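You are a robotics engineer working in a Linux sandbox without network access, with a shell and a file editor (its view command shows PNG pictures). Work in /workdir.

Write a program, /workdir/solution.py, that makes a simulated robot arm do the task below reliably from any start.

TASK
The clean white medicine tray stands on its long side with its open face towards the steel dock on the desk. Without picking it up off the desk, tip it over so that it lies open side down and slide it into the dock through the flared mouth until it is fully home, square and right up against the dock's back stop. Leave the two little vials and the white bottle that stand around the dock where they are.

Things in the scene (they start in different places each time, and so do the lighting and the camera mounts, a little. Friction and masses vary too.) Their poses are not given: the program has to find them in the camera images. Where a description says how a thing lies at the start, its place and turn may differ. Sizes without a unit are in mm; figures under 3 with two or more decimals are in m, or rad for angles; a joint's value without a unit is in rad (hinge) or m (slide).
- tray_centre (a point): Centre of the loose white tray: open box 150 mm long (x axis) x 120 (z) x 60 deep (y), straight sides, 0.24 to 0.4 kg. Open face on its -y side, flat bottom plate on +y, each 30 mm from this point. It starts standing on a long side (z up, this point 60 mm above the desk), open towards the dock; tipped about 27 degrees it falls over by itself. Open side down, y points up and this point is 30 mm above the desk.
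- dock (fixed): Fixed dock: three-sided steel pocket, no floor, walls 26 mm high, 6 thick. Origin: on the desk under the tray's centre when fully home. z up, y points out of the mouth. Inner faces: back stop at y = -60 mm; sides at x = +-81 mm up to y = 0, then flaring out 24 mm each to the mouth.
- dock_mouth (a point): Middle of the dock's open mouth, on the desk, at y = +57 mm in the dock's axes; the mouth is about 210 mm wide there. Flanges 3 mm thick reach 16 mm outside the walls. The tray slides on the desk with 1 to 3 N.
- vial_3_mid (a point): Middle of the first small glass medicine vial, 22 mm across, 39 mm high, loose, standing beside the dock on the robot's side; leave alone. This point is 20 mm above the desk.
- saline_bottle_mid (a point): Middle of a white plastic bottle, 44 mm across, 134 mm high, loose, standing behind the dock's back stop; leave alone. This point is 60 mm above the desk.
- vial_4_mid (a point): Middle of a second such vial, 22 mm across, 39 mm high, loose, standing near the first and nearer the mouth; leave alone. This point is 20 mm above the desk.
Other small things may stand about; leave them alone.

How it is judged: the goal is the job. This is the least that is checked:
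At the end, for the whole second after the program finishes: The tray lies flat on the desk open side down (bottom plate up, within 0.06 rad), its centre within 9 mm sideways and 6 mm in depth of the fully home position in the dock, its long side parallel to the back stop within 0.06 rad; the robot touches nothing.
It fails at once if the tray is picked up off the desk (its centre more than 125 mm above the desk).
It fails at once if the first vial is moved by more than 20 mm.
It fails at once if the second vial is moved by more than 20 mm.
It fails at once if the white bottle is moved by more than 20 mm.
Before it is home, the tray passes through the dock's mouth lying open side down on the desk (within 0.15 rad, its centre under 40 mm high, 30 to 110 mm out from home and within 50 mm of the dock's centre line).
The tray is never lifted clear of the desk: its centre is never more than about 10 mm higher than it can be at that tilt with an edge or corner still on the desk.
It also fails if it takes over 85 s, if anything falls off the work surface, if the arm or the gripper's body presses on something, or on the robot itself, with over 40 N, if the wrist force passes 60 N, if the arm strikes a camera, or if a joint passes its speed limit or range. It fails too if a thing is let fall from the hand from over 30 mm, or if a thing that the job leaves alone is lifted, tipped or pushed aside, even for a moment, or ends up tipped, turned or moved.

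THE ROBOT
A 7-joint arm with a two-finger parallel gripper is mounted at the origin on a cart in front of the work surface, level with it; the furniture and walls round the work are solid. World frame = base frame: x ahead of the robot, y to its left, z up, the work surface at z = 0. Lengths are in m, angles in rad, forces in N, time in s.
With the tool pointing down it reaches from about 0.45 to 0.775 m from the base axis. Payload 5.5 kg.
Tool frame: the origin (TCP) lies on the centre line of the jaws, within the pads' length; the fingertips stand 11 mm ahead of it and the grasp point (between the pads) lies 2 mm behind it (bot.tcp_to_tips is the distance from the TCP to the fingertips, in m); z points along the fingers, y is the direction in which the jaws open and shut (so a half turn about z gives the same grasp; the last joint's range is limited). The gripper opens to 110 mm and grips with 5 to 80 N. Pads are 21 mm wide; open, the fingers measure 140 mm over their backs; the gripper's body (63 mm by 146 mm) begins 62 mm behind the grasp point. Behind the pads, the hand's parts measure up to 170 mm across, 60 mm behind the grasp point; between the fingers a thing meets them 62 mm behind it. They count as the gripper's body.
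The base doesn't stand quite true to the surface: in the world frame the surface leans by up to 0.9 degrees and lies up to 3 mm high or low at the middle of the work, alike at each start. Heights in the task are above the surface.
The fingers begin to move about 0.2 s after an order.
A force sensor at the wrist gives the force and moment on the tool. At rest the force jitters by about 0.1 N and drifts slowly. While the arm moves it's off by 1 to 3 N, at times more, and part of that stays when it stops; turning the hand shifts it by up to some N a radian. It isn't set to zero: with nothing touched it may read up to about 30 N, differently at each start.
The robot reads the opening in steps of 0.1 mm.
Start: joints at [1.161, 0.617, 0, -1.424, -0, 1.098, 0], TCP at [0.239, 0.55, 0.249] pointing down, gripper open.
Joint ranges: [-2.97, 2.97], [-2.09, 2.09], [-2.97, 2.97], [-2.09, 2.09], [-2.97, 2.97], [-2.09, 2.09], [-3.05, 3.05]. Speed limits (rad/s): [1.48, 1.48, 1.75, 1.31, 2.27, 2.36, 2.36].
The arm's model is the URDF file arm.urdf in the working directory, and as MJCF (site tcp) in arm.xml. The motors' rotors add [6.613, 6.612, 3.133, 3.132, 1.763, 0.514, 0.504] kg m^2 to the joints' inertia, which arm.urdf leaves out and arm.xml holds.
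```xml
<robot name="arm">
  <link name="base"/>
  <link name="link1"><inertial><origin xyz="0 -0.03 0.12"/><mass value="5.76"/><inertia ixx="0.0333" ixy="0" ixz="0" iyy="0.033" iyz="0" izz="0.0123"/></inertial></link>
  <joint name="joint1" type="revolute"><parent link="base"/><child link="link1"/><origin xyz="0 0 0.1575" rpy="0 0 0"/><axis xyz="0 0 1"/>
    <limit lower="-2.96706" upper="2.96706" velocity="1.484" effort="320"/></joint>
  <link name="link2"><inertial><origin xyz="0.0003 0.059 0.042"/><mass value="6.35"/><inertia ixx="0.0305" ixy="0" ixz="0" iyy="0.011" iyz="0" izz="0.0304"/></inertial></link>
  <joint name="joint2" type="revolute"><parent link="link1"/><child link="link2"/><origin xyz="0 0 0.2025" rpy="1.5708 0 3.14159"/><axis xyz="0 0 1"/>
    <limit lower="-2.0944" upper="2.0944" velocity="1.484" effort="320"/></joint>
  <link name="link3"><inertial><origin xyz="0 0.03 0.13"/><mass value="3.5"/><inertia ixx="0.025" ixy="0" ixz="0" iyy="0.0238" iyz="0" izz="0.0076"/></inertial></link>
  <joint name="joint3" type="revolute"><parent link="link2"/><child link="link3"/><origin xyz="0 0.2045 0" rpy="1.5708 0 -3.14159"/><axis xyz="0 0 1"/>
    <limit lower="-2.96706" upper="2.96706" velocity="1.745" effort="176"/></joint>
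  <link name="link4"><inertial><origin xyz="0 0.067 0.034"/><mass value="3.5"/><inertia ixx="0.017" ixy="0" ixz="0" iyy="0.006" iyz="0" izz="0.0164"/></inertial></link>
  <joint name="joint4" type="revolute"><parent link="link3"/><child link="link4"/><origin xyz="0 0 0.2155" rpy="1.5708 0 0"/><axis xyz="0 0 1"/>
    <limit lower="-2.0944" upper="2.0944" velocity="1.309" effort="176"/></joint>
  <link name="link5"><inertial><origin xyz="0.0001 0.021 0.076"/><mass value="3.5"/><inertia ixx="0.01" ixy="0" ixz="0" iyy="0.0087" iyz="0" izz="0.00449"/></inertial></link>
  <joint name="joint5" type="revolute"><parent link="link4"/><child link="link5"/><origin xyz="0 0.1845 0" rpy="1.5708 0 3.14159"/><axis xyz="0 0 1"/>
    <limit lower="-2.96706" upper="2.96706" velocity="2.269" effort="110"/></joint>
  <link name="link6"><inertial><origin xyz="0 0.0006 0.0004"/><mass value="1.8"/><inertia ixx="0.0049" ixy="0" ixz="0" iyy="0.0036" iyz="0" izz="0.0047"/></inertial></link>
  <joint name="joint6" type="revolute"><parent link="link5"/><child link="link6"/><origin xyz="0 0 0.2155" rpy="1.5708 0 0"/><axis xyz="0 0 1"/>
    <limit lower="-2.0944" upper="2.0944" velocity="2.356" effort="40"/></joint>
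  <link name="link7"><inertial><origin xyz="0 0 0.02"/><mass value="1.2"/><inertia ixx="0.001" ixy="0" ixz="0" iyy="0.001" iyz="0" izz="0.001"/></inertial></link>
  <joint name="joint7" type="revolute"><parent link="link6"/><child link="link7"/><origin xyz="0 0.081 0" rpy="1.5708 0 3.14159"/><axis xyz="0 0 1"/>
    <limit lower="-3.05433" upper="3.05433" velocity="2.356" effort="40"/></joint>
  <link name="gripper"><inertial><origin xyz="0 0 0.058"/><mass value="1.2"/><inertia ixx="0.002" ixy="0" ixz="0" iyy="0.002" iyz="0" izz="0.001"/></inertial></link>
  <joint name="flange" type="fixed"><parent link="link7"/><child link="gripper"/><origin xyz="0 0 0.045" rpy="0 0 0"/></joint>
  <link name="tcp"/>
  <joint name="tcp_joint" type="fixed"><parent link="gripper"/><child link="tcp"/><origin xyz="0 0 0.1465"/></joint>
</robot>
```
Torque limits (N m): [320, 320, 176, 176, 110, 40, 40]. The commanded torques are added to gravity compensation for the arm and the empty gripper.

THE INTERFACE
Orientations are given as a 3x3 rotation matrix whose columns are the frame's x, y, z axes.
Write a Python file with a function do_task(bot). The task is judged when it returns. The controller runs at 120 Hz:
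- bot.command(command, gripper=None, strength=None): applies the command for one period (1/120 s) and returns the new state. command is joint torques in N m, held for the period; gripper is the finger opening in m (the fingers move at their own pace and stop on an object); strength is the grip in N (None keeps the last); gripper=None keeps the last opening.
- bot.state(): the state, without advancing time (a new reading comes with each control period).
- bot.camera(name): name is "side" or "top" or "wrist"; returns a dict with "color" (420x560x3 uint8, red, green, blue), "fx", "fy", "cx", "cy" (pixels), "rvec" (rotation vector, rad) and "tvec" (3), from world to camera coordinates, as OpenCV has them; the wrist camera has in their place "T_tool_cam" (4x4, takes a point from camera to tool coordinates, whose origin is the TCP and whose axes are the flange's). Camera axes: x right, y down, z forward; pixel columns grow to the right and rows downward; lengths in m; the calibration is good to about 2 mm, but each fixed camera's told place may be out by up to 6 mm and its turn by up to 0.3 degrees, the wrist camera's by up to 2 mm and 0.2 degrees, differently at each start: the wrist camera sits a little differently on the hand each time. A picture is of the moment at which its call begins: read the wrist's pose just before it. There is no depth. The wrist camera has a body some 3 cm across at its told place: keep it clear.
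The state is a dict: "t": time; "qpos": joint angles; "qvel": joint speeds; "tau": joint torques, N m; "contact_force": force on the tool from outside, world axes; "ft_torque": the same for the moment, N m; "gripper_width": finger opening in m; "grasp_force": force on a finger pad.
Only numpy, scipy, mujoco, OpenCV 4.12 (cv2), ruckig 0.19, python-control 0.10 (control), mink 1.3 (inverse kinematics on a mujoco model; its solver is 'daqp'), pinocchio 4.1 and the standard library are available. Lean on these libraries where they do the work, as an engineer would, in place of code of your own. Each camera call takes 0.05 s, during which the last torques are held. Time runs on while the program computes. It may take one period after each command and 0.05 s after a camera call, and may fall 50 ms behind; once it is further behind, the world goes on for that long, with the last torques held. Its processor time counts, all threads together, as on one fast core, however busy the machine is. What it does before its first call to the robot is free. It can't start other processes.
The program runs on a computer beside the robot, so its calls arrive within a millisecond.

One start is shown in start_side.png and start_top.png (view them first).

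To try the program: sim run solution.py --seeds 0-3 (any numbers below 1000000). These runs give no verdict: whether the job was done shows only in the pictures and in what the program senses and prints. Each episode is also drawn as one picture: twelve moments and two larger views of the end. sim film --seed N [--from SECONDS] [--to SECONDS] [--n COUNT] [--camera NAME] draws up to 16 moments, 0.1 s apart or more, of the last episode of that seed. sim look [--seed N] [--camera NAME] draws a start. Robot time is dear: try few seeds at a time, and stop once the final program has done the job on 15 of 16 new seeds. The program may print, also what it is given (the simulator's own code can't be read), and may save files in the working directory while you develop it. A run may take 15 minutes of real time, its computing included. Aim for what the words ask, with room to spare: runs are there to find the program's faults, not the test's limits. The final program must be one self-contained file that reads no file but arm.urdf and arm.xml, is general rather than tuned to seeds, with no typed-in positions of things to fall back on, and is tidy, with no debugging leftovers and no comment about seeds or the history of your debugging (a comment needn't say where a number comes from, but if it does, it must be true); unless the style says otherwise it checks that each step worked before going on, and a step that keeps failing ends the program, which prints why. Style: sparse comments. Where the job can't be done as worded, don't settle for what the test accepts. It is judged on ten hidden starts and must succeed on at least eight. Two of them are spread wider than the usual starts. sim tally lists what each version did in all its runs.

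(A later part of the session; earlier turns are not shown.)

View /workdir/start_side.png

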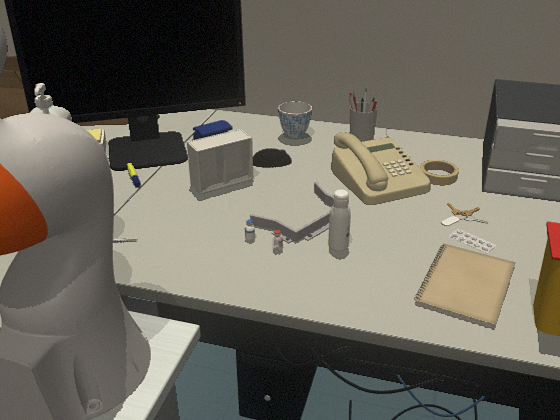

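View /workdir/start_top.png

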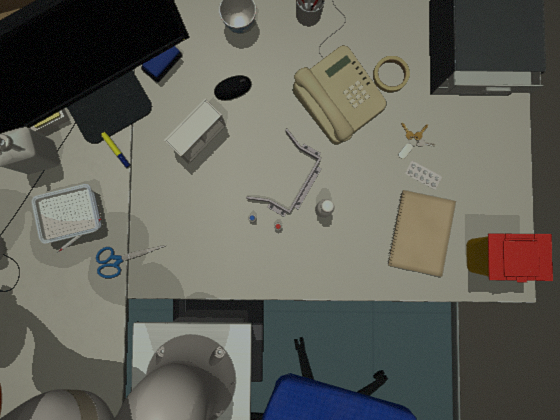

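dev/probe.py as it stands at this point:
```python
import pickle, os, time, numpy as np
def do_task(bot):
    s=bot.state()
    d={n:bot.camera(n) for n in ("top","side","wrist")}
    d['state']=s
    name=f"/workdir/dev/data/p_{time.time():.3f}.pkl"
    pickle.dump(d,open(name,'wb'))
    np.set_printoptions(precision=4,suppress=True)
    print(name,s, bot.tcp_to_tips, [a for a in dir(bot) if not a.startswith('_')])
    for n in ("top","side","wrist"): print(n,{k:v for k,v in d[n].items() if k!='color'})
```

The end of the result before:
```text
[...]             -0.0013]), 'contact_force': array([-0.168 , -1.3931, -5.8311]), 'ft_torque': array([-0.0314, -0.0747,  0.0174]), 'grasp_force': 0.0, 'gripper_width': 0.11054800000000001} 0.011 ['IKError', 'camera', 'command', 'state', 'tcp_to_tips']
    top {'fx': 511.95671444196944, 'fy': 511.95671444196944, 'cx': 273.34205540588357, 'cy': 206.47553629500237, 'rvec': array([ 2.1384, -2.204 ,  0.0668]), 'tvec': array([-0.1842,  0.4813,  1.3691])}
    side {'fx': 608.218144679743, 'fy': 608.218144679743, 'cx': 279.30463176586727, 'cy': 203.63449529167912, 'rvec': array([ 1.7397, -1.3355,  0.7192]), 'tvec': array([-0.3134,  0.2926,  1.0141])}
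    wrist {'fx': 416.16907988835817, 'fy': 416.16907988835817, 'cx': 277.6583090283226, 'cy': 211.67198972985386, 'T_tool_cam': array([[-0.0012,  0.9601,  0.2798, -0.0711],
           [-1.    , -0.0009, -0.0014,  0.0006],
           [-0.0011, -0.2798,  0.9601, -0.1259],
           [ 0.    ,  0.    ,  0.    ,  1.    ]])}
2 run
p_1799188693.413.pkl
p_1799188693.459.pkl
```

```bash
cd /workdir; cat > dev/rect.py <<'E'
import pickle,cv2,numpy as np, matplotlib; matplotlib.use('Agg'); import matplotlib.pyplot as plt
d=pickle.load(open('dev/data/p_1799188693.459.pkl','rb'))
for n in ('top','side'):
    c=d[n];R=cv2.Rodrigues(c['rvec'])[0];print(-R.T@c['tvec'])
c=d['top'];R=cv2.Rodrigues(c['rvec'])[0]
Y,X=np.meshgrid(np.arange(.6,-.6,-.001),np.arange(1.0,.1,-.001))
P=np.stack([X,Y,0*X],-1)@R.T+c['tvec']
u=(P[...,0]/P[...,2]*c['fx']+c['cx']).astype('f');v=(P[...,1]/P[...,2]*c['fy']+c['cy']).astype('f')
plt.figure(figsize=(15,11));plt.imshow(cv2.remap(c['color'],u,v,cv2.INTER_CUBIC),extent=(.6,-.6,.1,1.0));plt.grid(alpha=.3);plt.xticks(np.arange(-.6,.6,.1));plt.tight_layout();plt.savefig('dev/r.png')
a=cv2.imread('dev/top_1.png')[...,::-1].astype(int);print(np.abs(a-c['color']).mean())
E
python3 dev/rect.py; ls pics | grep -v look
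```

View /workdir/dev/r.png

```text
[ 0.37767404 -0.21495564  1.37044147]
[-0.60471789 -0.52301424  0.76246398]
0.0
```

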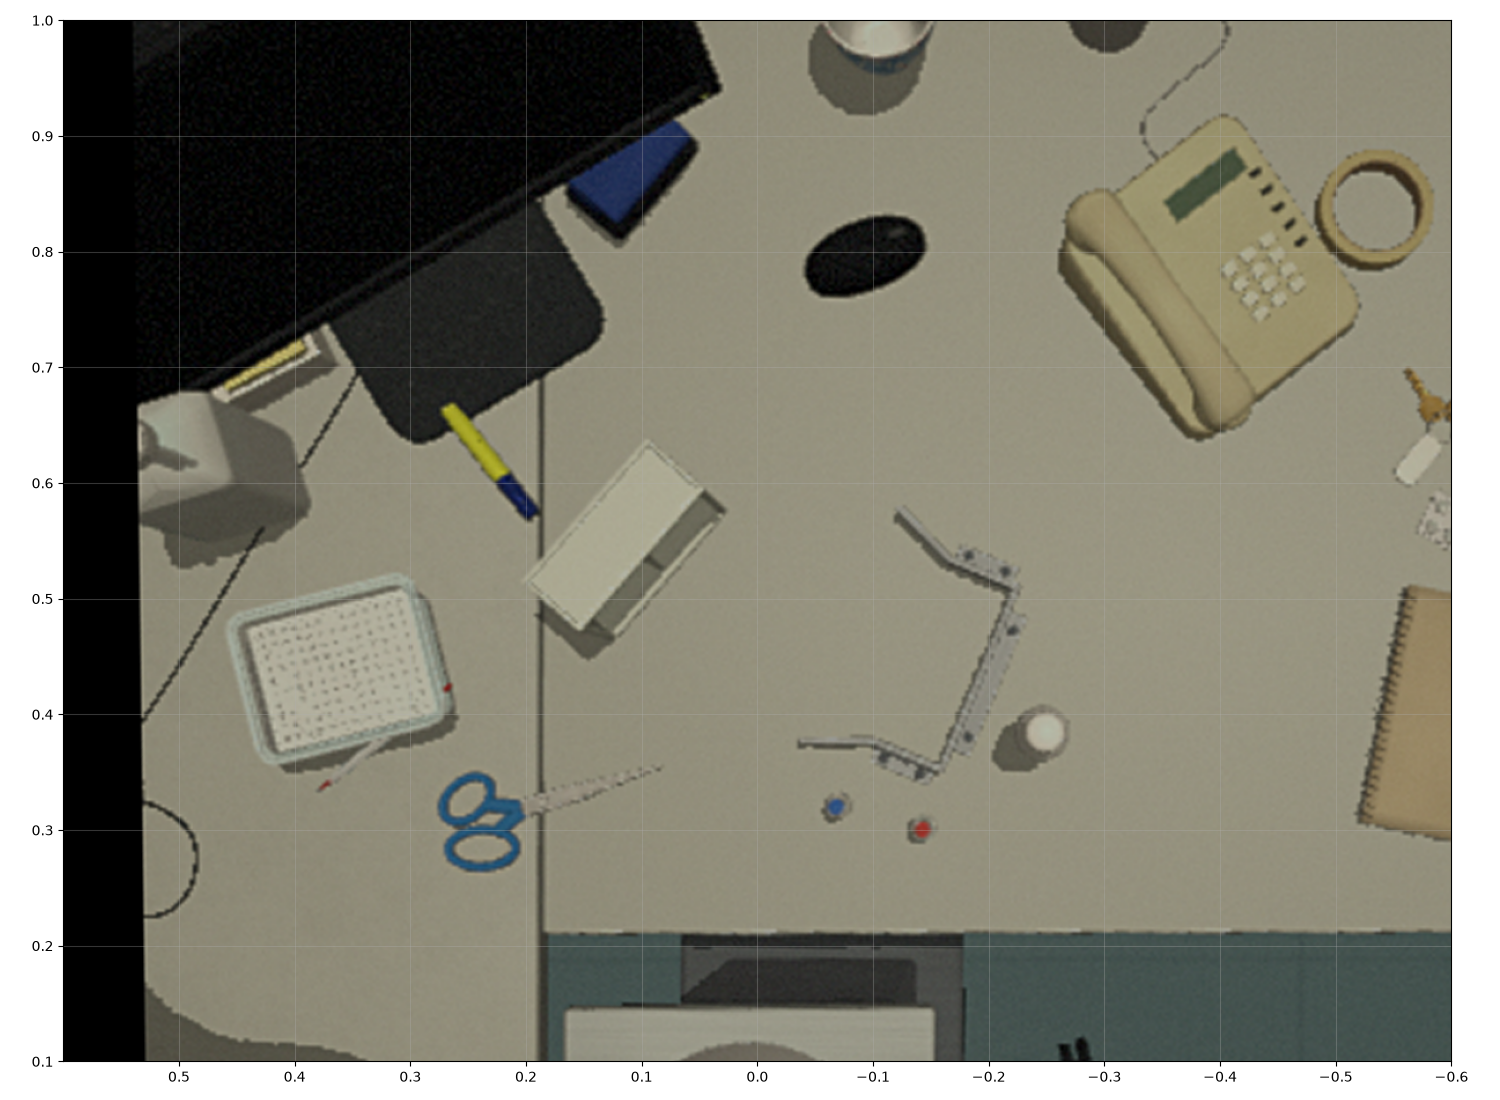

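```bash
cd /workdir; cat > dev/probe.py <<'E'
import pickle, zlib
def do_task(bot):
    d={n:bot.camera(n) for n in ("top","side","wrist")}
    pickle.dump(d,open(f"/workdir/dev/data/p_{zlib.crc32(d['top']['color'].tobytes())}.pkl",'wb'))
E
sim run dev/probe.py --seeds 3-16 | tail -3; ls dev/data pics | grep -v look; python3 -c "
import cv2,numpy as np
I=[cv2.resize(cv2.imread(f'dev/top_{s}.png')[80:250,140:360],None,fx=4,fy=4,interpolation=cv2.INTER_CUBIC) for s in (6,11)]
J=[cv2.resize(cv2.imread(f'dev/side_{s}.png')[110:280,180:400],None,fx=4,fy=4,interpolation=cv2.INTER_CUBIC) for s in (6,11)]
cv2.imwrite('dev/r.png',np.vstack([np.hstack(I),np.hstack(J)]))"
```

View /workdir/dev/r.png

```text
seed 16: ran (1.45 s)
  peaks (forces smoothed over 0.04 s; joint_speed as a share of its limit): {'wrist_N': 0.45, 'joint_speed': 0.01}
14 run
dev/data:
p_1246879674.pkl
p_1269468746.pkl
p_1364241287.pkl
p_1531718911.pkl
p_1594747390.pkl
p_1799188693.413.pkl
p_1799188693.459.pkl
p_2981865978.pkl
p_3039939793.pkl
p_3298455370.pkl
p_3488817365.pkl
p_374697532.pkl
p_3964444609.pkl
p_3999395725.pkl
p_4218640932.pkl
p_451893912.pkl

pics:
```

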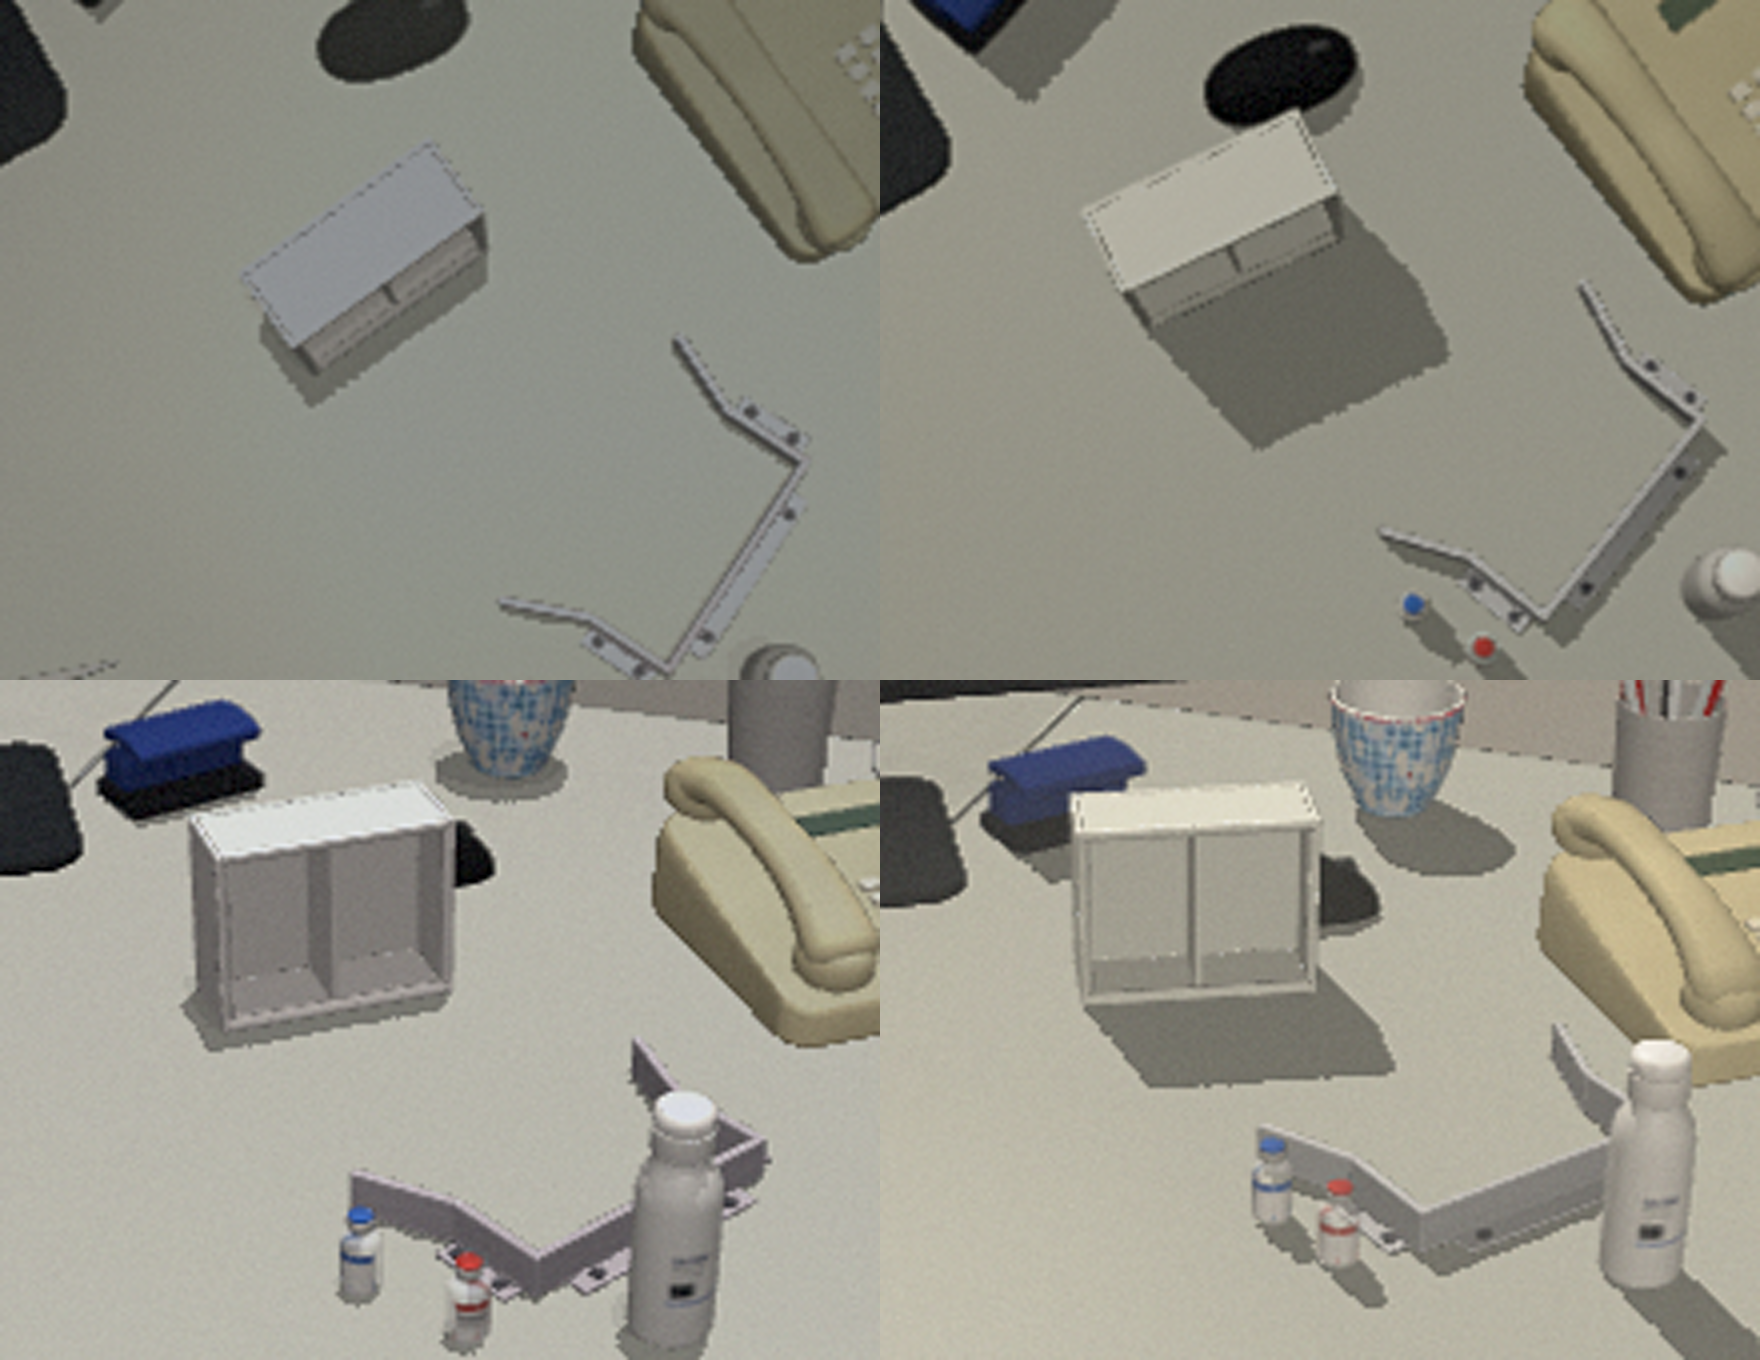

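```bash
cd /workdir; cat > dev/head.py <<'E'
"""Tip the medicine tray open side down and slide it home in the dock.

The standing tray is first slid along the desk onto the dock's centre line, so that it falls
square and clear of the flares. Poses of things are (x, y, desk height, yaw); their +y axis
points away from the back stop.
"""
import cv2
import mujoco
import numpy as np
from scipy.spatial.transform import Rotation

cv2.setNumThreads(1)

DT = 1 / 120
UP = np.array([0.0, 0.0, 1.0])

TRAY_LENGTH, TRAY_WIDTH, TRAY_DEPTH = 0.150, 0.120, 0.060
WALL_HEIGHT, WALL_THICKNESS = 0.026, 0.006
POCKET_X, STOP_Y, MOUTH_X, MOUTH_Y = 0.081, -0.060, 0.105, 0.057


class StepFailed(Exception):
    pass


def wrap(angle):
    return (angle + np.pi) % (2 * np.pi) - np.pi


def rot_z(angle):
    return Rotation.from_rotvec(angle * UP).as_matrix()


def to_world(pose, point):
    return pose[:3] + rot_z(pose[3]) @ point


def relative(pose, frame):
    return np.append(rot_z(-frame[3]) @ (pose[:3] - frame[:3]), wrap(pose[3] - frame[3]))


E
cat > dev/vision.py <<'E'
# ---------------------------------------------------------------- vision

class Shape:
    """Edges as (start, end, normals of the two faces that meet there), sampled into points."""

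    def __init__(self, name, height, edges):
        self.name, self.height = name, height
        rows = []
        for index, (a, b, face1, face2) in enumerate(np.array(edges, float)):
            length = np.linalg.norm(b - a)
            count = max(3, round(length / 0.008))
            rows += [np.r_[a + (b - a) * (i + 0.5) / count, (b - a) / length, face1, face2, index]
                     for i in range(count)]
        self.points, self.tangents, self.face1, self.face2, index = np.hsplit(np.array(rows), [3, 6, 9, 12])
        self.edge = index.ravel().astype(int)


def box_shape(name, length, width, height):
    corners = np.array([[-1, -1, 0], [1, -1, 0], [1, 1, 0], [-1, 1, 0]]) * [length / 2, width / 2, 0]
    normals = np.array([[-1, 0, 0], [0, -1, 0], [1, 0, 0], [0, 1, 0]])
    top, edges = height * UP, []
    for i, normal in enumerate(normals):
        a, b = corners[i - 1], corners[i]
        edges += [(a + top, b + top, normal, UP), (a, b, normal, normal), (a, a + top, normal, normals[i - 1])]
    return Shape(name, height, edges)


def dock_shape():
    side = np.array([[MOUTH_X, MOUTH_Y, 0], [POCKET_X, 0, 0], [POCKET_X, STOP_Y, 0]])
    outline = np.vstack([side, side[::-1] * [-1, 1, 1]])
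    top, edges = WALL_HEIGHT * UP, []
    for a, b in zip(outline, outline[1:]):
        inward = np.cross(b - a, UP) / np.linalg.norm(b - a)
        outer = top - WALL_THICKNESS * inward
        edges += [(a + top, b + top, UP, UP), (a + outer, b + outer, UP, UP), (a, b, inward, inward)]
    return Shape("dock", WALL_HEIGHT, edges)


STANDING = box_shape("standing tray", TRAY_LENGTH, TRAY_DEPTH, TRAY_WIDTH)
LYING = box_shape("lying tray", TRAY_LENGTH, TRAY_WIDTH, TRAY_DEPTH)
DOCK = dock_shape()


def edge_field(image, knee):
    """Edge strength (0 to 1, half at `knee` grey levels a pixel) times (cos, sin) of twice the edge normal's angle."""
    image = cv2.GaussianBlur(image.astype(np.float32), (0, 0), 0.7)
    gx, gy = (cv2.Sobel(image, -1, i, 1 - i, scale=1 / 8) for i in (1, 0))
    xx, yy, xy = (cv2.transform(a, np.full((1, 3), 1 / 3)) for a in (gx * gx, gy * gy, gx * gy))
    size = np.sqrt(xx + yy) + 1e-3
    weight = 1 / (size * (size + knee))
    return cv2.merge([(xx - yy) * weight, 2 * xy * weight])


class View:
    """A picture with its camera; `rotation` and `shift` take world to camera coordinates."""

    def __init__(self, shot, rotation, shift):
        self.image, self.rotation, self.shift = shot["color"], rotation, shift
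        self.focal = np.array([shot["fx"], shot["fy"]])
        self.centre = np.array([shot["cx"], shot["cy"]])
        self.eye = -rotation.T @ shift
        self.field = edge_field(self.image, 4.0)

    def project(self, points):
        p = points @ self.rotation.T + self.shift
        return (p[..., :2] / p[..., 2:] * self.focal + self.centre).astype(np.float32)

    def support(self, shape, pose, changes):
        """Mean edge evidence (at most 1) for the shape at pose + each of the small changes."""
        turn = rot_z(pose[3])
        arms = shape.points @ turn.T
        sight = (self.eye - arms - pose[:3]) @ turn
        sight /= np.linalg.norm(sight, axis=1, keepdims=True)
        seen = np.maximum((sight * shape.face1).sum(1), (sight * shape.face2).sum(1)) > 0.08
        arms = arms[seen]
        points = arms + pose[:3]
        pixels = self.project(points)

        def slope(direction):
            return (self.project(points + 1e-3 * direction) - pixels) / 1e-3

        du, dv = slope(shape.tangents[seen] @ turn.T).T
        wanted = np.stack([dv * dv - du * du, -2 * du * dv], 1) / (du * du + dv * dv + 1e-6)[:, None]
        jacobian = np.stack([slope(d).ravel() for d in (*np.eye(3), np.cross(UP, arms))])
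        moved = (changes.astype(np.float32) @ jacobian + pixels.ravel()).reshape(len(changes), -1, 2)
        found = cv2.remap(self.field, moved, None, cv2.INTER_LINEAR)
        return found.reshape(len(changes), -1) @ wanted.ravel() / len(points)


def fit(shape, views, pose, stages, idle):
    """Grid search; each stage is (step in m, steps each way in x, y, z and yaw). Returns pose and support."""
    for step, counts in stages:
        axes = [np.arange(-n, n + 1) * step * scale for n, scale in zip(counts, (1, 1, 2, 12))]
        changes = np.stack(np.meshgrid(*axes), -1).reshape(-1, 4)
        scores = []
        for start in range(0, len(changes), 1000):
            scores.append(np.mean([v.support(shape, pose, changes[start:start + 1000]) for v in views], 0))
            idle()
        scores = np.concatenate(scores)
        pose = pose + changes[scores.argmax()]
    return pose, scores.max()


def search(shape, view, yaws, idle, keep=8):
    """Likely poses anywhere within reach, from the outline of the shape's top in a plan view."""
    cell, half = 0.003, 45
    xs, ys = np.arange(0.15, 0.95, cell), np.arange(-0.6, 0.6, cell)
    plane = np.stack(np.broadcast_arrays(xs[None], ys[:, None], shape.height), -1)
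    plan = cv2.remap(view.image, view.project(plane), None, cv2.INTER_LINEAR, borderMode=cv2.BORDER_REPLICATE)
    field = edge_field(plan, 2.0)
    top = np.isclose(shape.points[:, 2], shape.height)
    best, best_yaw = np.full(plan.shape[:2], -np.inf, np.float32), np.zeros(plan.shape[:2])
    padded = np.pad(field, ((half, half), (half, half), (0, 0)))
    for yaw in yaws:
        turn = rot_z(yaw)
        column, row = np.rint((shape.points[top] @ turn.T)[:, :2] / cell).astype(int).T + half
        tx, ty, _ = turn @ shape.tangents[top].T
        template = np.zeros((2 * half + 1, 2 * half + 1, 2), np.float32)
        template[row, column] = np.stack([ty * ty - tx * tx, -2 * tx * ty], 1)
        score = cv2.matchTemplate(padded, template, cv2.TM_CCORR)
        best_yaw[score > best] = yaw
        best = np.maximum(best, score)
        idle()
    poses = []
    for _ in range(keep):
        column, row = cv2.minMaxLoc(best)[3]
        poses.append(np.array([xs[column], ys[row], 0.0, best_yaw[row, column]]))
        cv2.circle(best, (column, row), 6, -1e9, -1)
    return poses


def detect(shape, top, side, yaws, idle):
    """The pose that both fixed cameras support best, each with its own small calibration error."""
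    ranked = []
    for guess in search(shape, top, yaws, idle):
        pose, from_top = fit(shape, [top], guess, [(0.0015, (3, 3, 0, 3))], idle)
        _, from_side = fit(shape, [side], pose, [(0.002, (8, 8, 2, 0))], idle)
        ranked.append((from_top + from_side, pose))
    ranked.sort(key=lambda r: -r[0]) #DBG
    print(shape.name, [(round(float(s),2), int(1000*np.linalg.norm((p-ranked[0][1])[:2]))) for s,p in ranked[:4]]) #DBG
    score, pose = max(ranked, key=lambda entry: entry[0])
    if score < 0.4:
        raise StepFailed(f"the fixed cameras do not show the {shape.name}")
    return pose


E
cat > dev/draw.py <<'E'
import cv2,numpy as np
def draw(S,view,items,scale=3,pad=25):
    im=cv2.resize(view.image[...,::-1],None,fx=scale,fy=scale,interpolation=cv2.INTER_CUBIC); allp=[]
    for shape,pose in items:
        t=S.rot_z(pose[3]);P=shape.points@t.T+pose[:3];s=(view.eye-P)@t
        seen=np.maximum((s*shape.face1).sum(1),(s*shape.face2).sum(1))>0
        px=(view.project(P[seen])+.5)*scale-.5;allp.append(px)
        for p in px: cv2.circle(im,tuple(np.rint(p).astype(int).tolist()),1,(0,0,255),-1)
    return im
E
cat dev/head.py dev/vision.py > dev/v.py; cat > dev/t1.py <<'E'
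import glob,pickle,time,cv2,numpy as np,v as S
from draw import draw
np.set_printoptions(precision=3,suppress=True)
ims=[]
for f in sorted(glob.glob('data/p_*')):
    d=pickle.load(open(f,'rb'));t=time.time()
    top,side=(S.View(d[n],cv2.Rodrigues(d[n]['rvec'])[0],d[n]['tvec']) for n in('top','side'))
    idle=lambda:None
    dock=S.detect(S.DOCK,top,side,np.radians(np.arange(-180,180,4)),idle)
    tray=S.detect(S.STANDING,top,side,dock[3]+np.radians(np.arange(-88,90,4)),idle)
    print('   ',dock,tray,'rel',S.relative(tray,dock),round(time.time()-t,2))
    ims.append(draw(S,top,[(S.DOCK,dock),(S.STANDING,tray)],2)[140:560,220:800])
cv2.imwrite('r.png',np.vstack([np.hstack(ims[i:i+4]) for i in range(0,16,4)]))
E
cd dev; OMP_NUM_THREADS=1 python3 t1.py
```

View /workdir/dev/r.png

```text
dock [(1.05, 0), (0.78, 348), (0.75, 341), (0.6, 527)]
standing tray [(1.24, 0), (0.52, 466), (0.47, 459), (0.38, 470)]
    [ 0.516 -0.177  0.    -0.628] [ 0.657  0.006  0.    -0.786] rel [ 0.007  0.231  0.    -0.158] 2.14
dock [(1.09, 0), (0.81, 324), (0.73, 305), (0.55, 621)]
standing tray [(0.48, 0), (0.47, 39), (0.38, 153), (0.38, 39)]
    [ 0.465 -0.286  0.    -0.559] [ 0.198 -0.085  0.    -1.552] rel [-0.333  0.029  0.    -0.993] 1.91
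dock [(1.26, 0), (1.14, 9), (0.85, 242), (0.6, 637)]
standing tray [(1.07, 0), (0.51, 489), (0.5, 487), (0.43, 487)]
    [ 0.561 -0.286  0.    -0.455] [ 0.692 -0.06   0.    -0.561] rel [ 0.018  0.261  0.    -0.106] 2.09
dock [(1.24, 0), (0.87, 271), (0.63, 657), (0.57, 666)]
standing tray [(1.23, 0), (0.53, 443), (0.51, 444), (0.42, 441)]
    [ 0.504 -0.31   0.    -0.628] [ 0.639 -0.12   0.    -1.101] rel [-0.003  0.233  0.    -0.473] 2.29
dock [(1.16, 0), (1.06, 20), (0.78, 260), (0.77, 186)]
standing tray [(1.29, 0), (0.47, 484), (0.4, 486), (0.4, 485)]
    [ 0.521 -0.283  0.    -0.664] [ 0.675 -0.067  0.    -1.119] rel [-0.012  0.265  0.    -0.455] 2.01
dock [(1.12, 0), (1.0, 15), (0.83, 323), (0.61, 354)]
standing tray [(1.33, 0), (0.57, 195), (0.47, 418), (0.43, 411)]
    [ 0.434 -0.388  0.    -0.646] [ 0.6   -0.187  0.    -1.135] rel [ 0.012  0.261  0.    -0.489] 1.98
dock [(1.16, 0), (0.84, 415), (0.82, 405), (0.61, 526)]
standing tray [(1.17, 0), (0.49, 381), (0.46, 397), (0.43, 366)]
    [ 0.458 -0.13   0.    -0.401] [ 0.54   0.096  0.    -0.716] rel [-0.012  0.241  0.    -0.315] 1.98
dock [(1.35, 0), (1.16, 10), (0.79, 310), (0.55, 712)]
standing tray [(1.17, 0), (0.5, 367), (0.47, 364), (0.44, 372)]
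    [ 0.446 -0.358  0.    -0.437] [ 0.555 -0.144  0.    -0.595] rel [ 0.008  0.241  0.    -0.158] 2.08
dock [(1.32, 0), (0.83, 296), (0.62, 571), (0.59, 684)]
standing tray [(1.25, 0), (0.51, 376), (0.47, 371), (0.4, 369)]
    [ 0.47  -0.34   0.    -0.507] [ 0.569 -0.12   0.    -0.962] rel [-0.02   0.241  0.    -0.455] 1.97
dock [(1.0, 0), (0.85, 295), (0.72, 278), (0.62, 560)]
standing tray [(1.35, 0), (0.83, 62), (0.48, 511), (0.4, 505)]
    [ 0.57  -0.201  0.    -0.613] [ 0.705  0.027  0.    -1.101] rel [-0.021  0.264  0.    -0.489] 1.94
dock [(0.92, 0), (0.79, 351), (0.74, 364), (0.6, 496)]
standing tray [(1.26, 0), (0.48, 506), (0.43, 499), (0.41, 515)]
    [ 0.539 -0.141  0.    -0.664] [ 0.69   0.036  0.    -1.031] rel [ 0.01   0.233  0.    -0.367] 2.17
dock [(1.32, 0), (0.82, 291), (0.74, 273), (0.66, 262)]
standing tray [(1.22, 0), (0.54, 432), (0.48, 428), (0.4, 427)]
    [ 0.498 -0.298  0.    -0.437] [ 0.624 -0.094  0.    -0.804] rel [ 0.028  0.238  0.    -0.367] 2.17
dock [(1.2, 0), (0.85, 357), (0.68, 592), (0.63, 603)]
standing tray [(1.19, 0), (0.53, 355), (0.51, 352), (0.42, 358)]
    [ 0.434 -0.253  0.    -0.592] [ 0.551 -0.045  0.    -1.081] rel [-0.019  0.238  0.    -0.489] 2.07
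dock [(1.3, 0), (0.82, 273), (0.63, 698), (0.63, 711)]
standing tray [(1.24, 0), (0.54, 445), (0.51, 436), (0.5, 442)]
    [ 0.486 -0.366  0.    -0.61 ] [ 0.63  -0.154  0.    -0.75 ] rel [-0.003  0.256  0.    -0.14 ] 2.02
dock [(1.06, 0), (0.79, 243), (0.56, 627), (0.55, 609)]
standing tray [(1.35, 0), (0.45, 515), (0.45, 515), (0.36, 513)]
    [ 0.552 -0.273  0.    -0.646] [ 0.71  -0.091  0.    -1.101] rel [ 0.016  0.24   0.    -0.455] 2.15
dock [(1.06, 0), (0.83, 321), (0.57, 562), (0.55, 553)]
standing tray [(1.29, 0), (0.53, 450), (0.49, 452), (0.48, 454)]
    [ 0.509 -0.22   0.    -0.577] [ 0.644 -0.034  0.    -0.716] rel [ 0.012  0.23   0.    -0.14 ] 2.14
```

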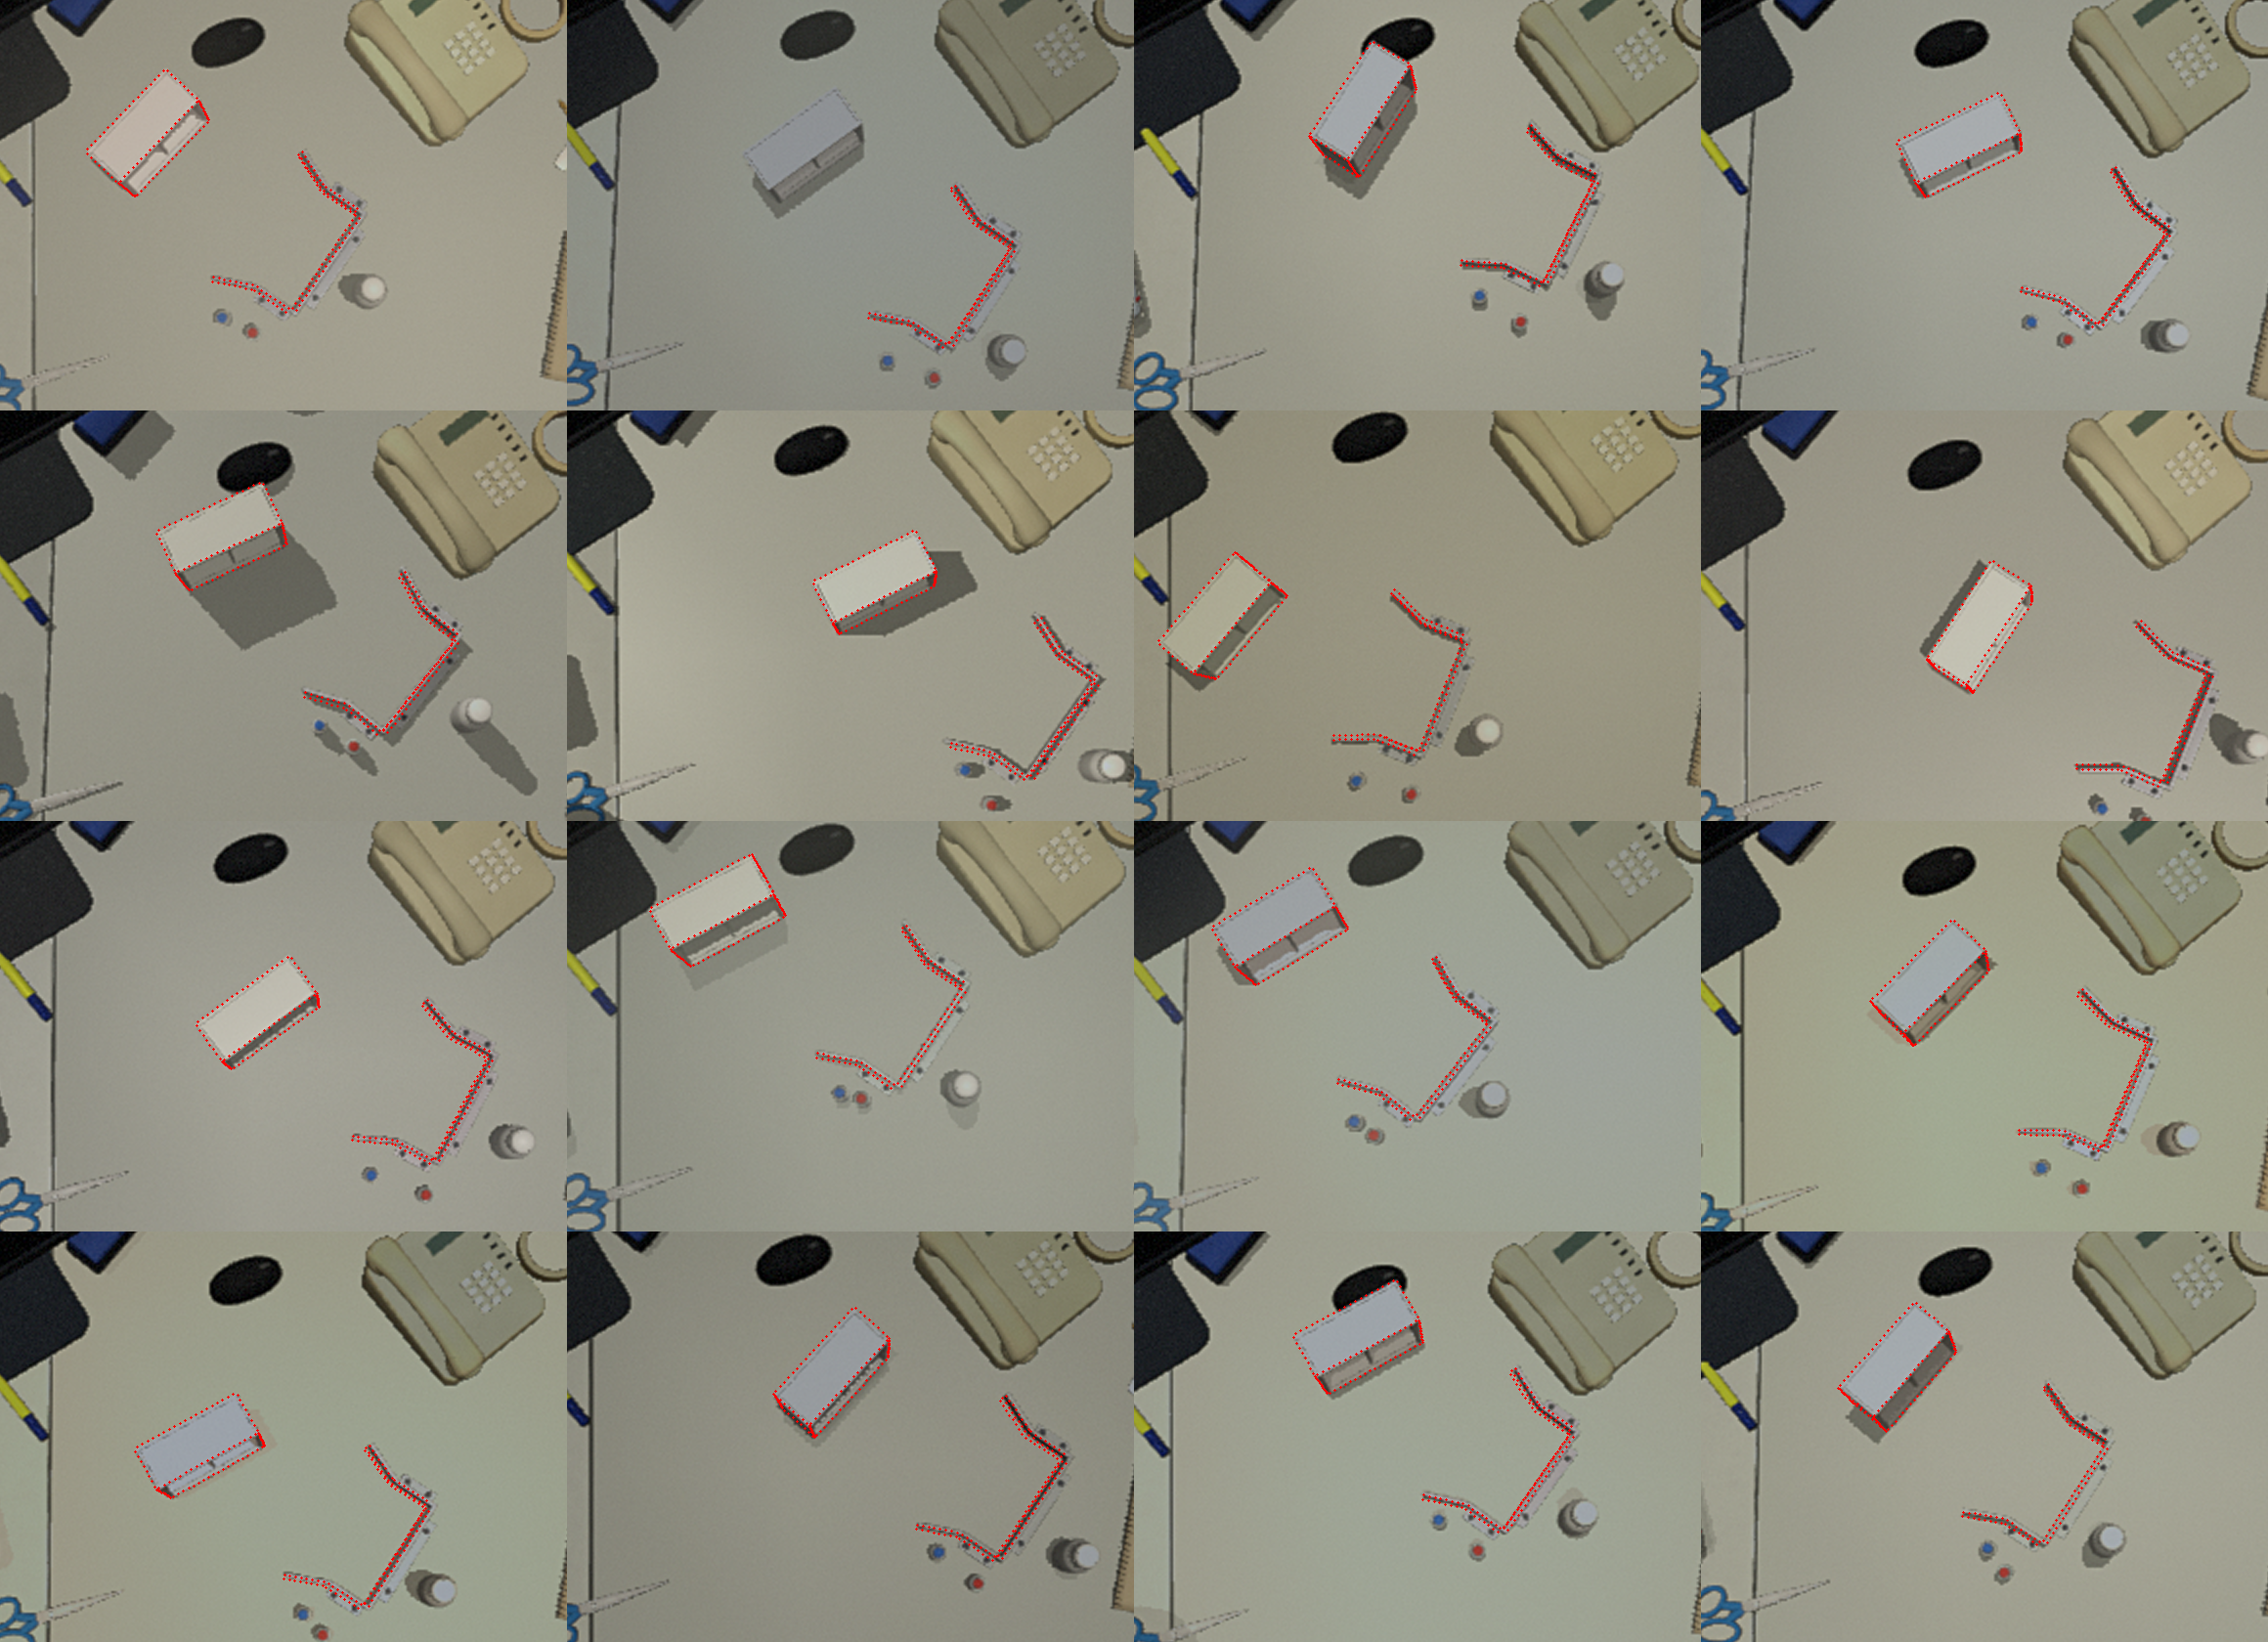

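```bash
cd /workdir; python3 - <<'E'
s=open('dev/vision.py').read()
s=s[:s.index('def detect(')]
s=s.replace("idle, keep=8)","idle, keep=12)").replace("np.arange(0.15, 0.95, cell), np.arange(-0.6, 0.6, cell)","np.arange(0.22, 0.95, cell), np.arange(-0.65, 0.65, cell)")
s=s.replace("field = edge_field(plan, 2.0)","field = edge_field(plan, 1.0)")
s+='''def candidates(shape, top, side, yaws, idle):
    """(support, pose) pairs; each fixed camera is fitted apart, as their calibration errors differ."""
    found = []
    for guess in search(shape, top, np.radians(yaws), idle):
        pose, from_top = fit(shape, [top], guess, [(0.0015, (3, 3, 0, 3))], idle)
        _, from_side = fit(shape, [side], pose, [(0.002, (8, 8, 2, 0))], idle)
        found.append(((from_top + from_side) / 2, pose))
    print(shape.name, [round(float(s),2) for s,p in found]) #DBG
    return [entry for entry in found if entry[0] > 0.3]


def detect(top, side, idle):
    """Rough poses of the dock and of the tray that stands out in front of its mouth."""
    docks = candidates(DOCK, top, side, np.arange(-180, 180, 4), idle)
    trays = candidates(STANDING, top, side, np.arange(-90, 90, 4), idle)
    pairs = []
    for dock_support, dock in docks:
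        for tray_support, tray in trays:
            across, out = relative(tray, dock)[:2]
            if max(abs(across), 0.12) < out < 0.5:
                pairs.append((dock_support + tray_support, dock, tray))
    if not pairs:
        raise StepFailed("the fixed cameras show no tray standing in front of a dock")
    _, dock, tray = max(pairs, key=lambda pair: pair[0])
    tray[3] = dock[3] + wrap(2 * (tray[3] - dock[3])) / 2
    return dock, tray


'''
s=s.replace('''        for index, (a, b, face1, face2) in enumerate(np.array(edges, float)):''','''        for a, b, face1, face2 in np.array(edges, float):''').replace("face1, face2, index]","face1, face2]").replace("self.face2, index = np.hsplit(np.array(rows), [3, 6, 9, 12])\n        self.edge = index.ravel().astype(int)","self.face2 = np.hsplit(np.array(rows), 4)")
open('dev/vision.py','w').write(s)
t=open('dev/t1.py').read()
a=t.index("    dock=S.detect");b=t.index("    print('   '")
open('dev/t1.py','w').write(t[:a]+"    dock,tray=S.detect(top,side,idle)\n"+t[b:])
E
cat dev/head.py dev/vision.py > dev/v.py; cd dev; OMP_NUM_THREADS=1 python3 t1.py; cd ..; python3 -c "
import mujoco,numpy as np
m=mujoco.MjModel.from_xml_path('arm.xml');d=mujoco.MjData(m);d.qpos[:]=[1.161, 0.617, 0, -1.424, -0, 1.098, 0];mujoco.mj_forward(m,d);print(d.site_xmat.reshape(3,3).round(3), mujoco.mj_fullM.__doc__)"
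```

```text
dock [0.52, 0.3, 0.4, 0.27, 0.2, 0.35, 0.17, 0.23, 0.36, 0.25, 0.38, 0.31]
standing tray [0.62, 0.03, 0.02, 0.28, 0.11, 0.14, 0.09, 0.05, 0.04, 0.18, 0.27, 0.26]
    [ 0.516 -0.176  0.    -0.628] [ 0.66   0.004  0.    -0.767] rel [ 0.011  0.23   0.    -0.139] 3.32
dock [0.55, 0.28, 0.41, 0.36, 0.22, 0.09, 0.22, 0.34, 0.36, 0.4, 0.28, 0.43]
standing tray [0.57, 0.05, 0.02, 0.03, 0.07, 0.03, 0.27, 0.02, 0.04, 0.03, 0.27, 0.04]
    [ 0.465 -0.287  0.    -0.559] [ 0.628 -0.095  0.    -0.924] rel [ 0.037  0.249  0.    -0.366] 3.28
dock [0.63, 0.25, 0.42, 0.29, 0.36, 0.19, 0.57, 0.34, 0.19, 0.28, 0.22, 0.21]
standing tray [0.53, 0.06, 0.05, 0.06, 0.21, 0.27, 0.33, 0.06, 0.07, 0.06, 0.05, 0.16]
    [ 0.562 -0.285  0.    -0.437] [ 0.693 -0.06   0.    -0.56 ] rel [ 0.023  0.259  0.    -0.123] 3.2
dock [0.62, 0.31, 0.44, 0.29, 0.37, 0.42, 0.24, 0.38, 0.27, 0.23, 0.23, 0.22]
standing tray [0.62, 0.04, 0.03, 0.09, 0.28, 0.05, 0.27, 0.13, 0.18, 0.08, 0.18, 0.13]
    [ 0.504 -0.309  0.    -0.628] [ 0.64  -0.119  0.    -1.1  ] rel [-0.002  0.234  0.    -0.472] 3.21
dock [0.58, 0.53, 0.23, 0.39, 0.24, 0.39, 0.29, 0.23, 0.25, 0.16, 0.34, 0.21]
standing tray [0.65, 0.25, 0.03, 0.02, 0.02, 0.05, 0.12, 0.23, 0.14, 0.29, 0.08, 0.24]
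    [ 0.522 -0.282  0.    -0.664] [ 0.675 -0.066  0.    -1.118] rel [-0.013  0.264  0.    -0.454] 3.11
dock [0.26, 0.56, 0.41, 0.23, 0.55, 0.18, 0.3, 0.23, 0.28, 0.24, 0.5, 0.34]
standing tray [0.67, 0.29, 0.07, 0.14, 0.29, 0.09, 0.07, 0.08, 0.06, 0.08, 0.2, 0.56]
    [ 0.439 -0.395  0.    -0.68 ] [ 0.6   -0.186  0.    -1.134] rel [-0.006  0.263  0.    -0.454] 3.47
dock [0.59, 0.29, 0.41, 0.26, 0.38, 0.19, 0.38, 0.47, 0.21, 0.14, 0.27, 0.23]
standing tray [0.58, 0.02, 0.01, 0.05, 0.04, 0.14, 0.05, 0.26, 0.22, 0.06, 0.06, 0.1]
    [ 0.453 -0.128  0.    -0.401] [ 0.54   0.096  0.    -0.715] rel [-0.007  0.24   0.    -0.314] 3.12
dock [0.68, 0.27, 0.39, 0.28, 0.22, 0.32, 0.38, 0.26, 0.16, 0.4, 0.25, 0.17]
standing tray [0.59, 0.25, 0.08, 0.06, 0.08, 0.2, 0.22, 0.31, 0.16, 0.22, 0.25, 0.06]
    [ 0.445 -0.359  0.    -0.437] [ 0.556 -0.144  0.    -0.593] rel [ 0.01   0.241  0.    -0.157] 3.22
dock [0.31, 0.65, 0.41, 0.23, 0.22, 0.29, 0.22, 0.27, 0.19, 0.34, 0.37, 0.23]
standing tray [0.62, 0.05, 0.27, 0.06, 0.03, 0.2, 0.03, 0.06, 0.48, 0.19, 0.03, 0.29]
    [ 0.469 -0.341  0.    -0.507] [ 0.568 -0.119  0.    -0.96 ] rel [-0.021  0.242  0.    -0.454] 3.0
dock [0.31, 0.5, 0.43, 0.28, 0.23, 0.35, 0.16, 0.23, 0.27, 0.18, 0.34, 0.08]
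standing tray [0.68, 0.43, 0.02, 0.29, 0.06, 0.04, 0.48, 0.01, 0.51, 0.17, 0.07, 0.17]
    [ 0.57  -0.201  0.    -0.613] [ 0.705  0.028  0.    -1.1  ] rel [-0.021  0.265  0.    -0.488] 3.13
dock [0.3, 0.46, 0.4, 0.33, 0.37, 0.34, 0.26, 0.17, 0.37, 0.22, 0.08, 0.29]
standing tray [0.63, 0.05, 0.04, 0.04, 0.03, 0.13, 0.03, 0.13, 0.27, 0.03, 0.08, 0.09]
    [ 0.54  -0.14   0.    -0.664] [ 0.69   0.036  0.    -1.012] rel [ 0.01   0.231  0.    -0.348] 3.2
dock [0.66, 0.3, 0.41, 0.28, 0.33, 0.26, 0.33, 0.18, 0.39, 0.23, 0.26, 0.2]
standing tray [0.61, 0.04, 0.03, 0.49, 0.28, 0.08, 0.14, 0.22, 0.06, 0.07, 0.43, 0.14]
    [ 0.498 -0.299  0.    -0.437] [ 0.624 -0.095  0.    -0.803] rel [ 0.028  0.238  0.    -0.366] 3.25
dock [0.34, 0.6, 0.43, 0.32, 0.39, 0.38, 0.4, 0.24, 0.27, 0.24, 0.18, 0.31]
standing tray [0.59, 0.05, 0.08, 0.04, 0.04, 0.29, 0.04, 0.28, 0.01, 0.04, 0.31, 0.03]
    [ 0.435 -0.254  0.    -0.592] [ 0.55  -0.044  0.    -1.082] rel [-0.021  0.239  0.    -0.49 ] 3.27
dock [0.65, 0.31, 0.42, 0.31, 0.26, 0.37, 0.3, 0.37, 0.39, 0.19, 0.23, 0.14]
standing tray [0.62, 0.09, 0.04, 0.27, 0.01, 0.01, 0.29, 0.0, 0.01, 0.2, 0.04, 0.08]
    [ 0.487 -0.366  0.    -0.61 ] [ 0.63  -0.155  0.    -0.733] rel [-0.004  0.255  0.    -0.123] 2.99
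dock [0.27, 0.53, 0.29, 0.39, 0.15, 0.25, 0.34, 0.37, 0.33, 0.21, 0.2, 0.25]
standing tray [0.67, 0.02, 0.02, 0.23, 0.01, 0.02, 0.01, 0.14, 0.01, 0.02, 0.14, 0.21]
    [ 0.552 -0.273  0.    -0.662] [ 0.709 -0.09   0.    -1.1  ] rel [ 0.012  0.241  0.    -0.438] 3.46
dock [0.28, 0.53, 0.41, 0.28, 0.22, 0.19, 0.38, 0.42, 0.18, 0.34, 0.38, 0.23]
standing tray [0.65, 0.08, 0.05, 0.24, 0.13, 0.01, 0.07, 0.05, 0.02, 0.28, 0.01, 0.05]
    [ 0.508 -0.222  0.    -0.559] [ 0.645 -0.035  0.    -0.715] rel [ 0.016  0.231  0.    -0.157] 3.24
[[-0.398 -0.917  0.001]
 [-0.917  0.398  0.002]
 [-0.003  0.    -1.   ]] mj_fullM(m: mujoco._structs.MjModel, d: mujoco._structs.MjData, dst: typing.Annotated[numpy.typing.NDArray[numpy.float64], "[m, n]", "flags.writeable", "flags.c_contiguous"]) -> None

Convert sparse inertia matrix into full (i.e. dense) matrix.
```

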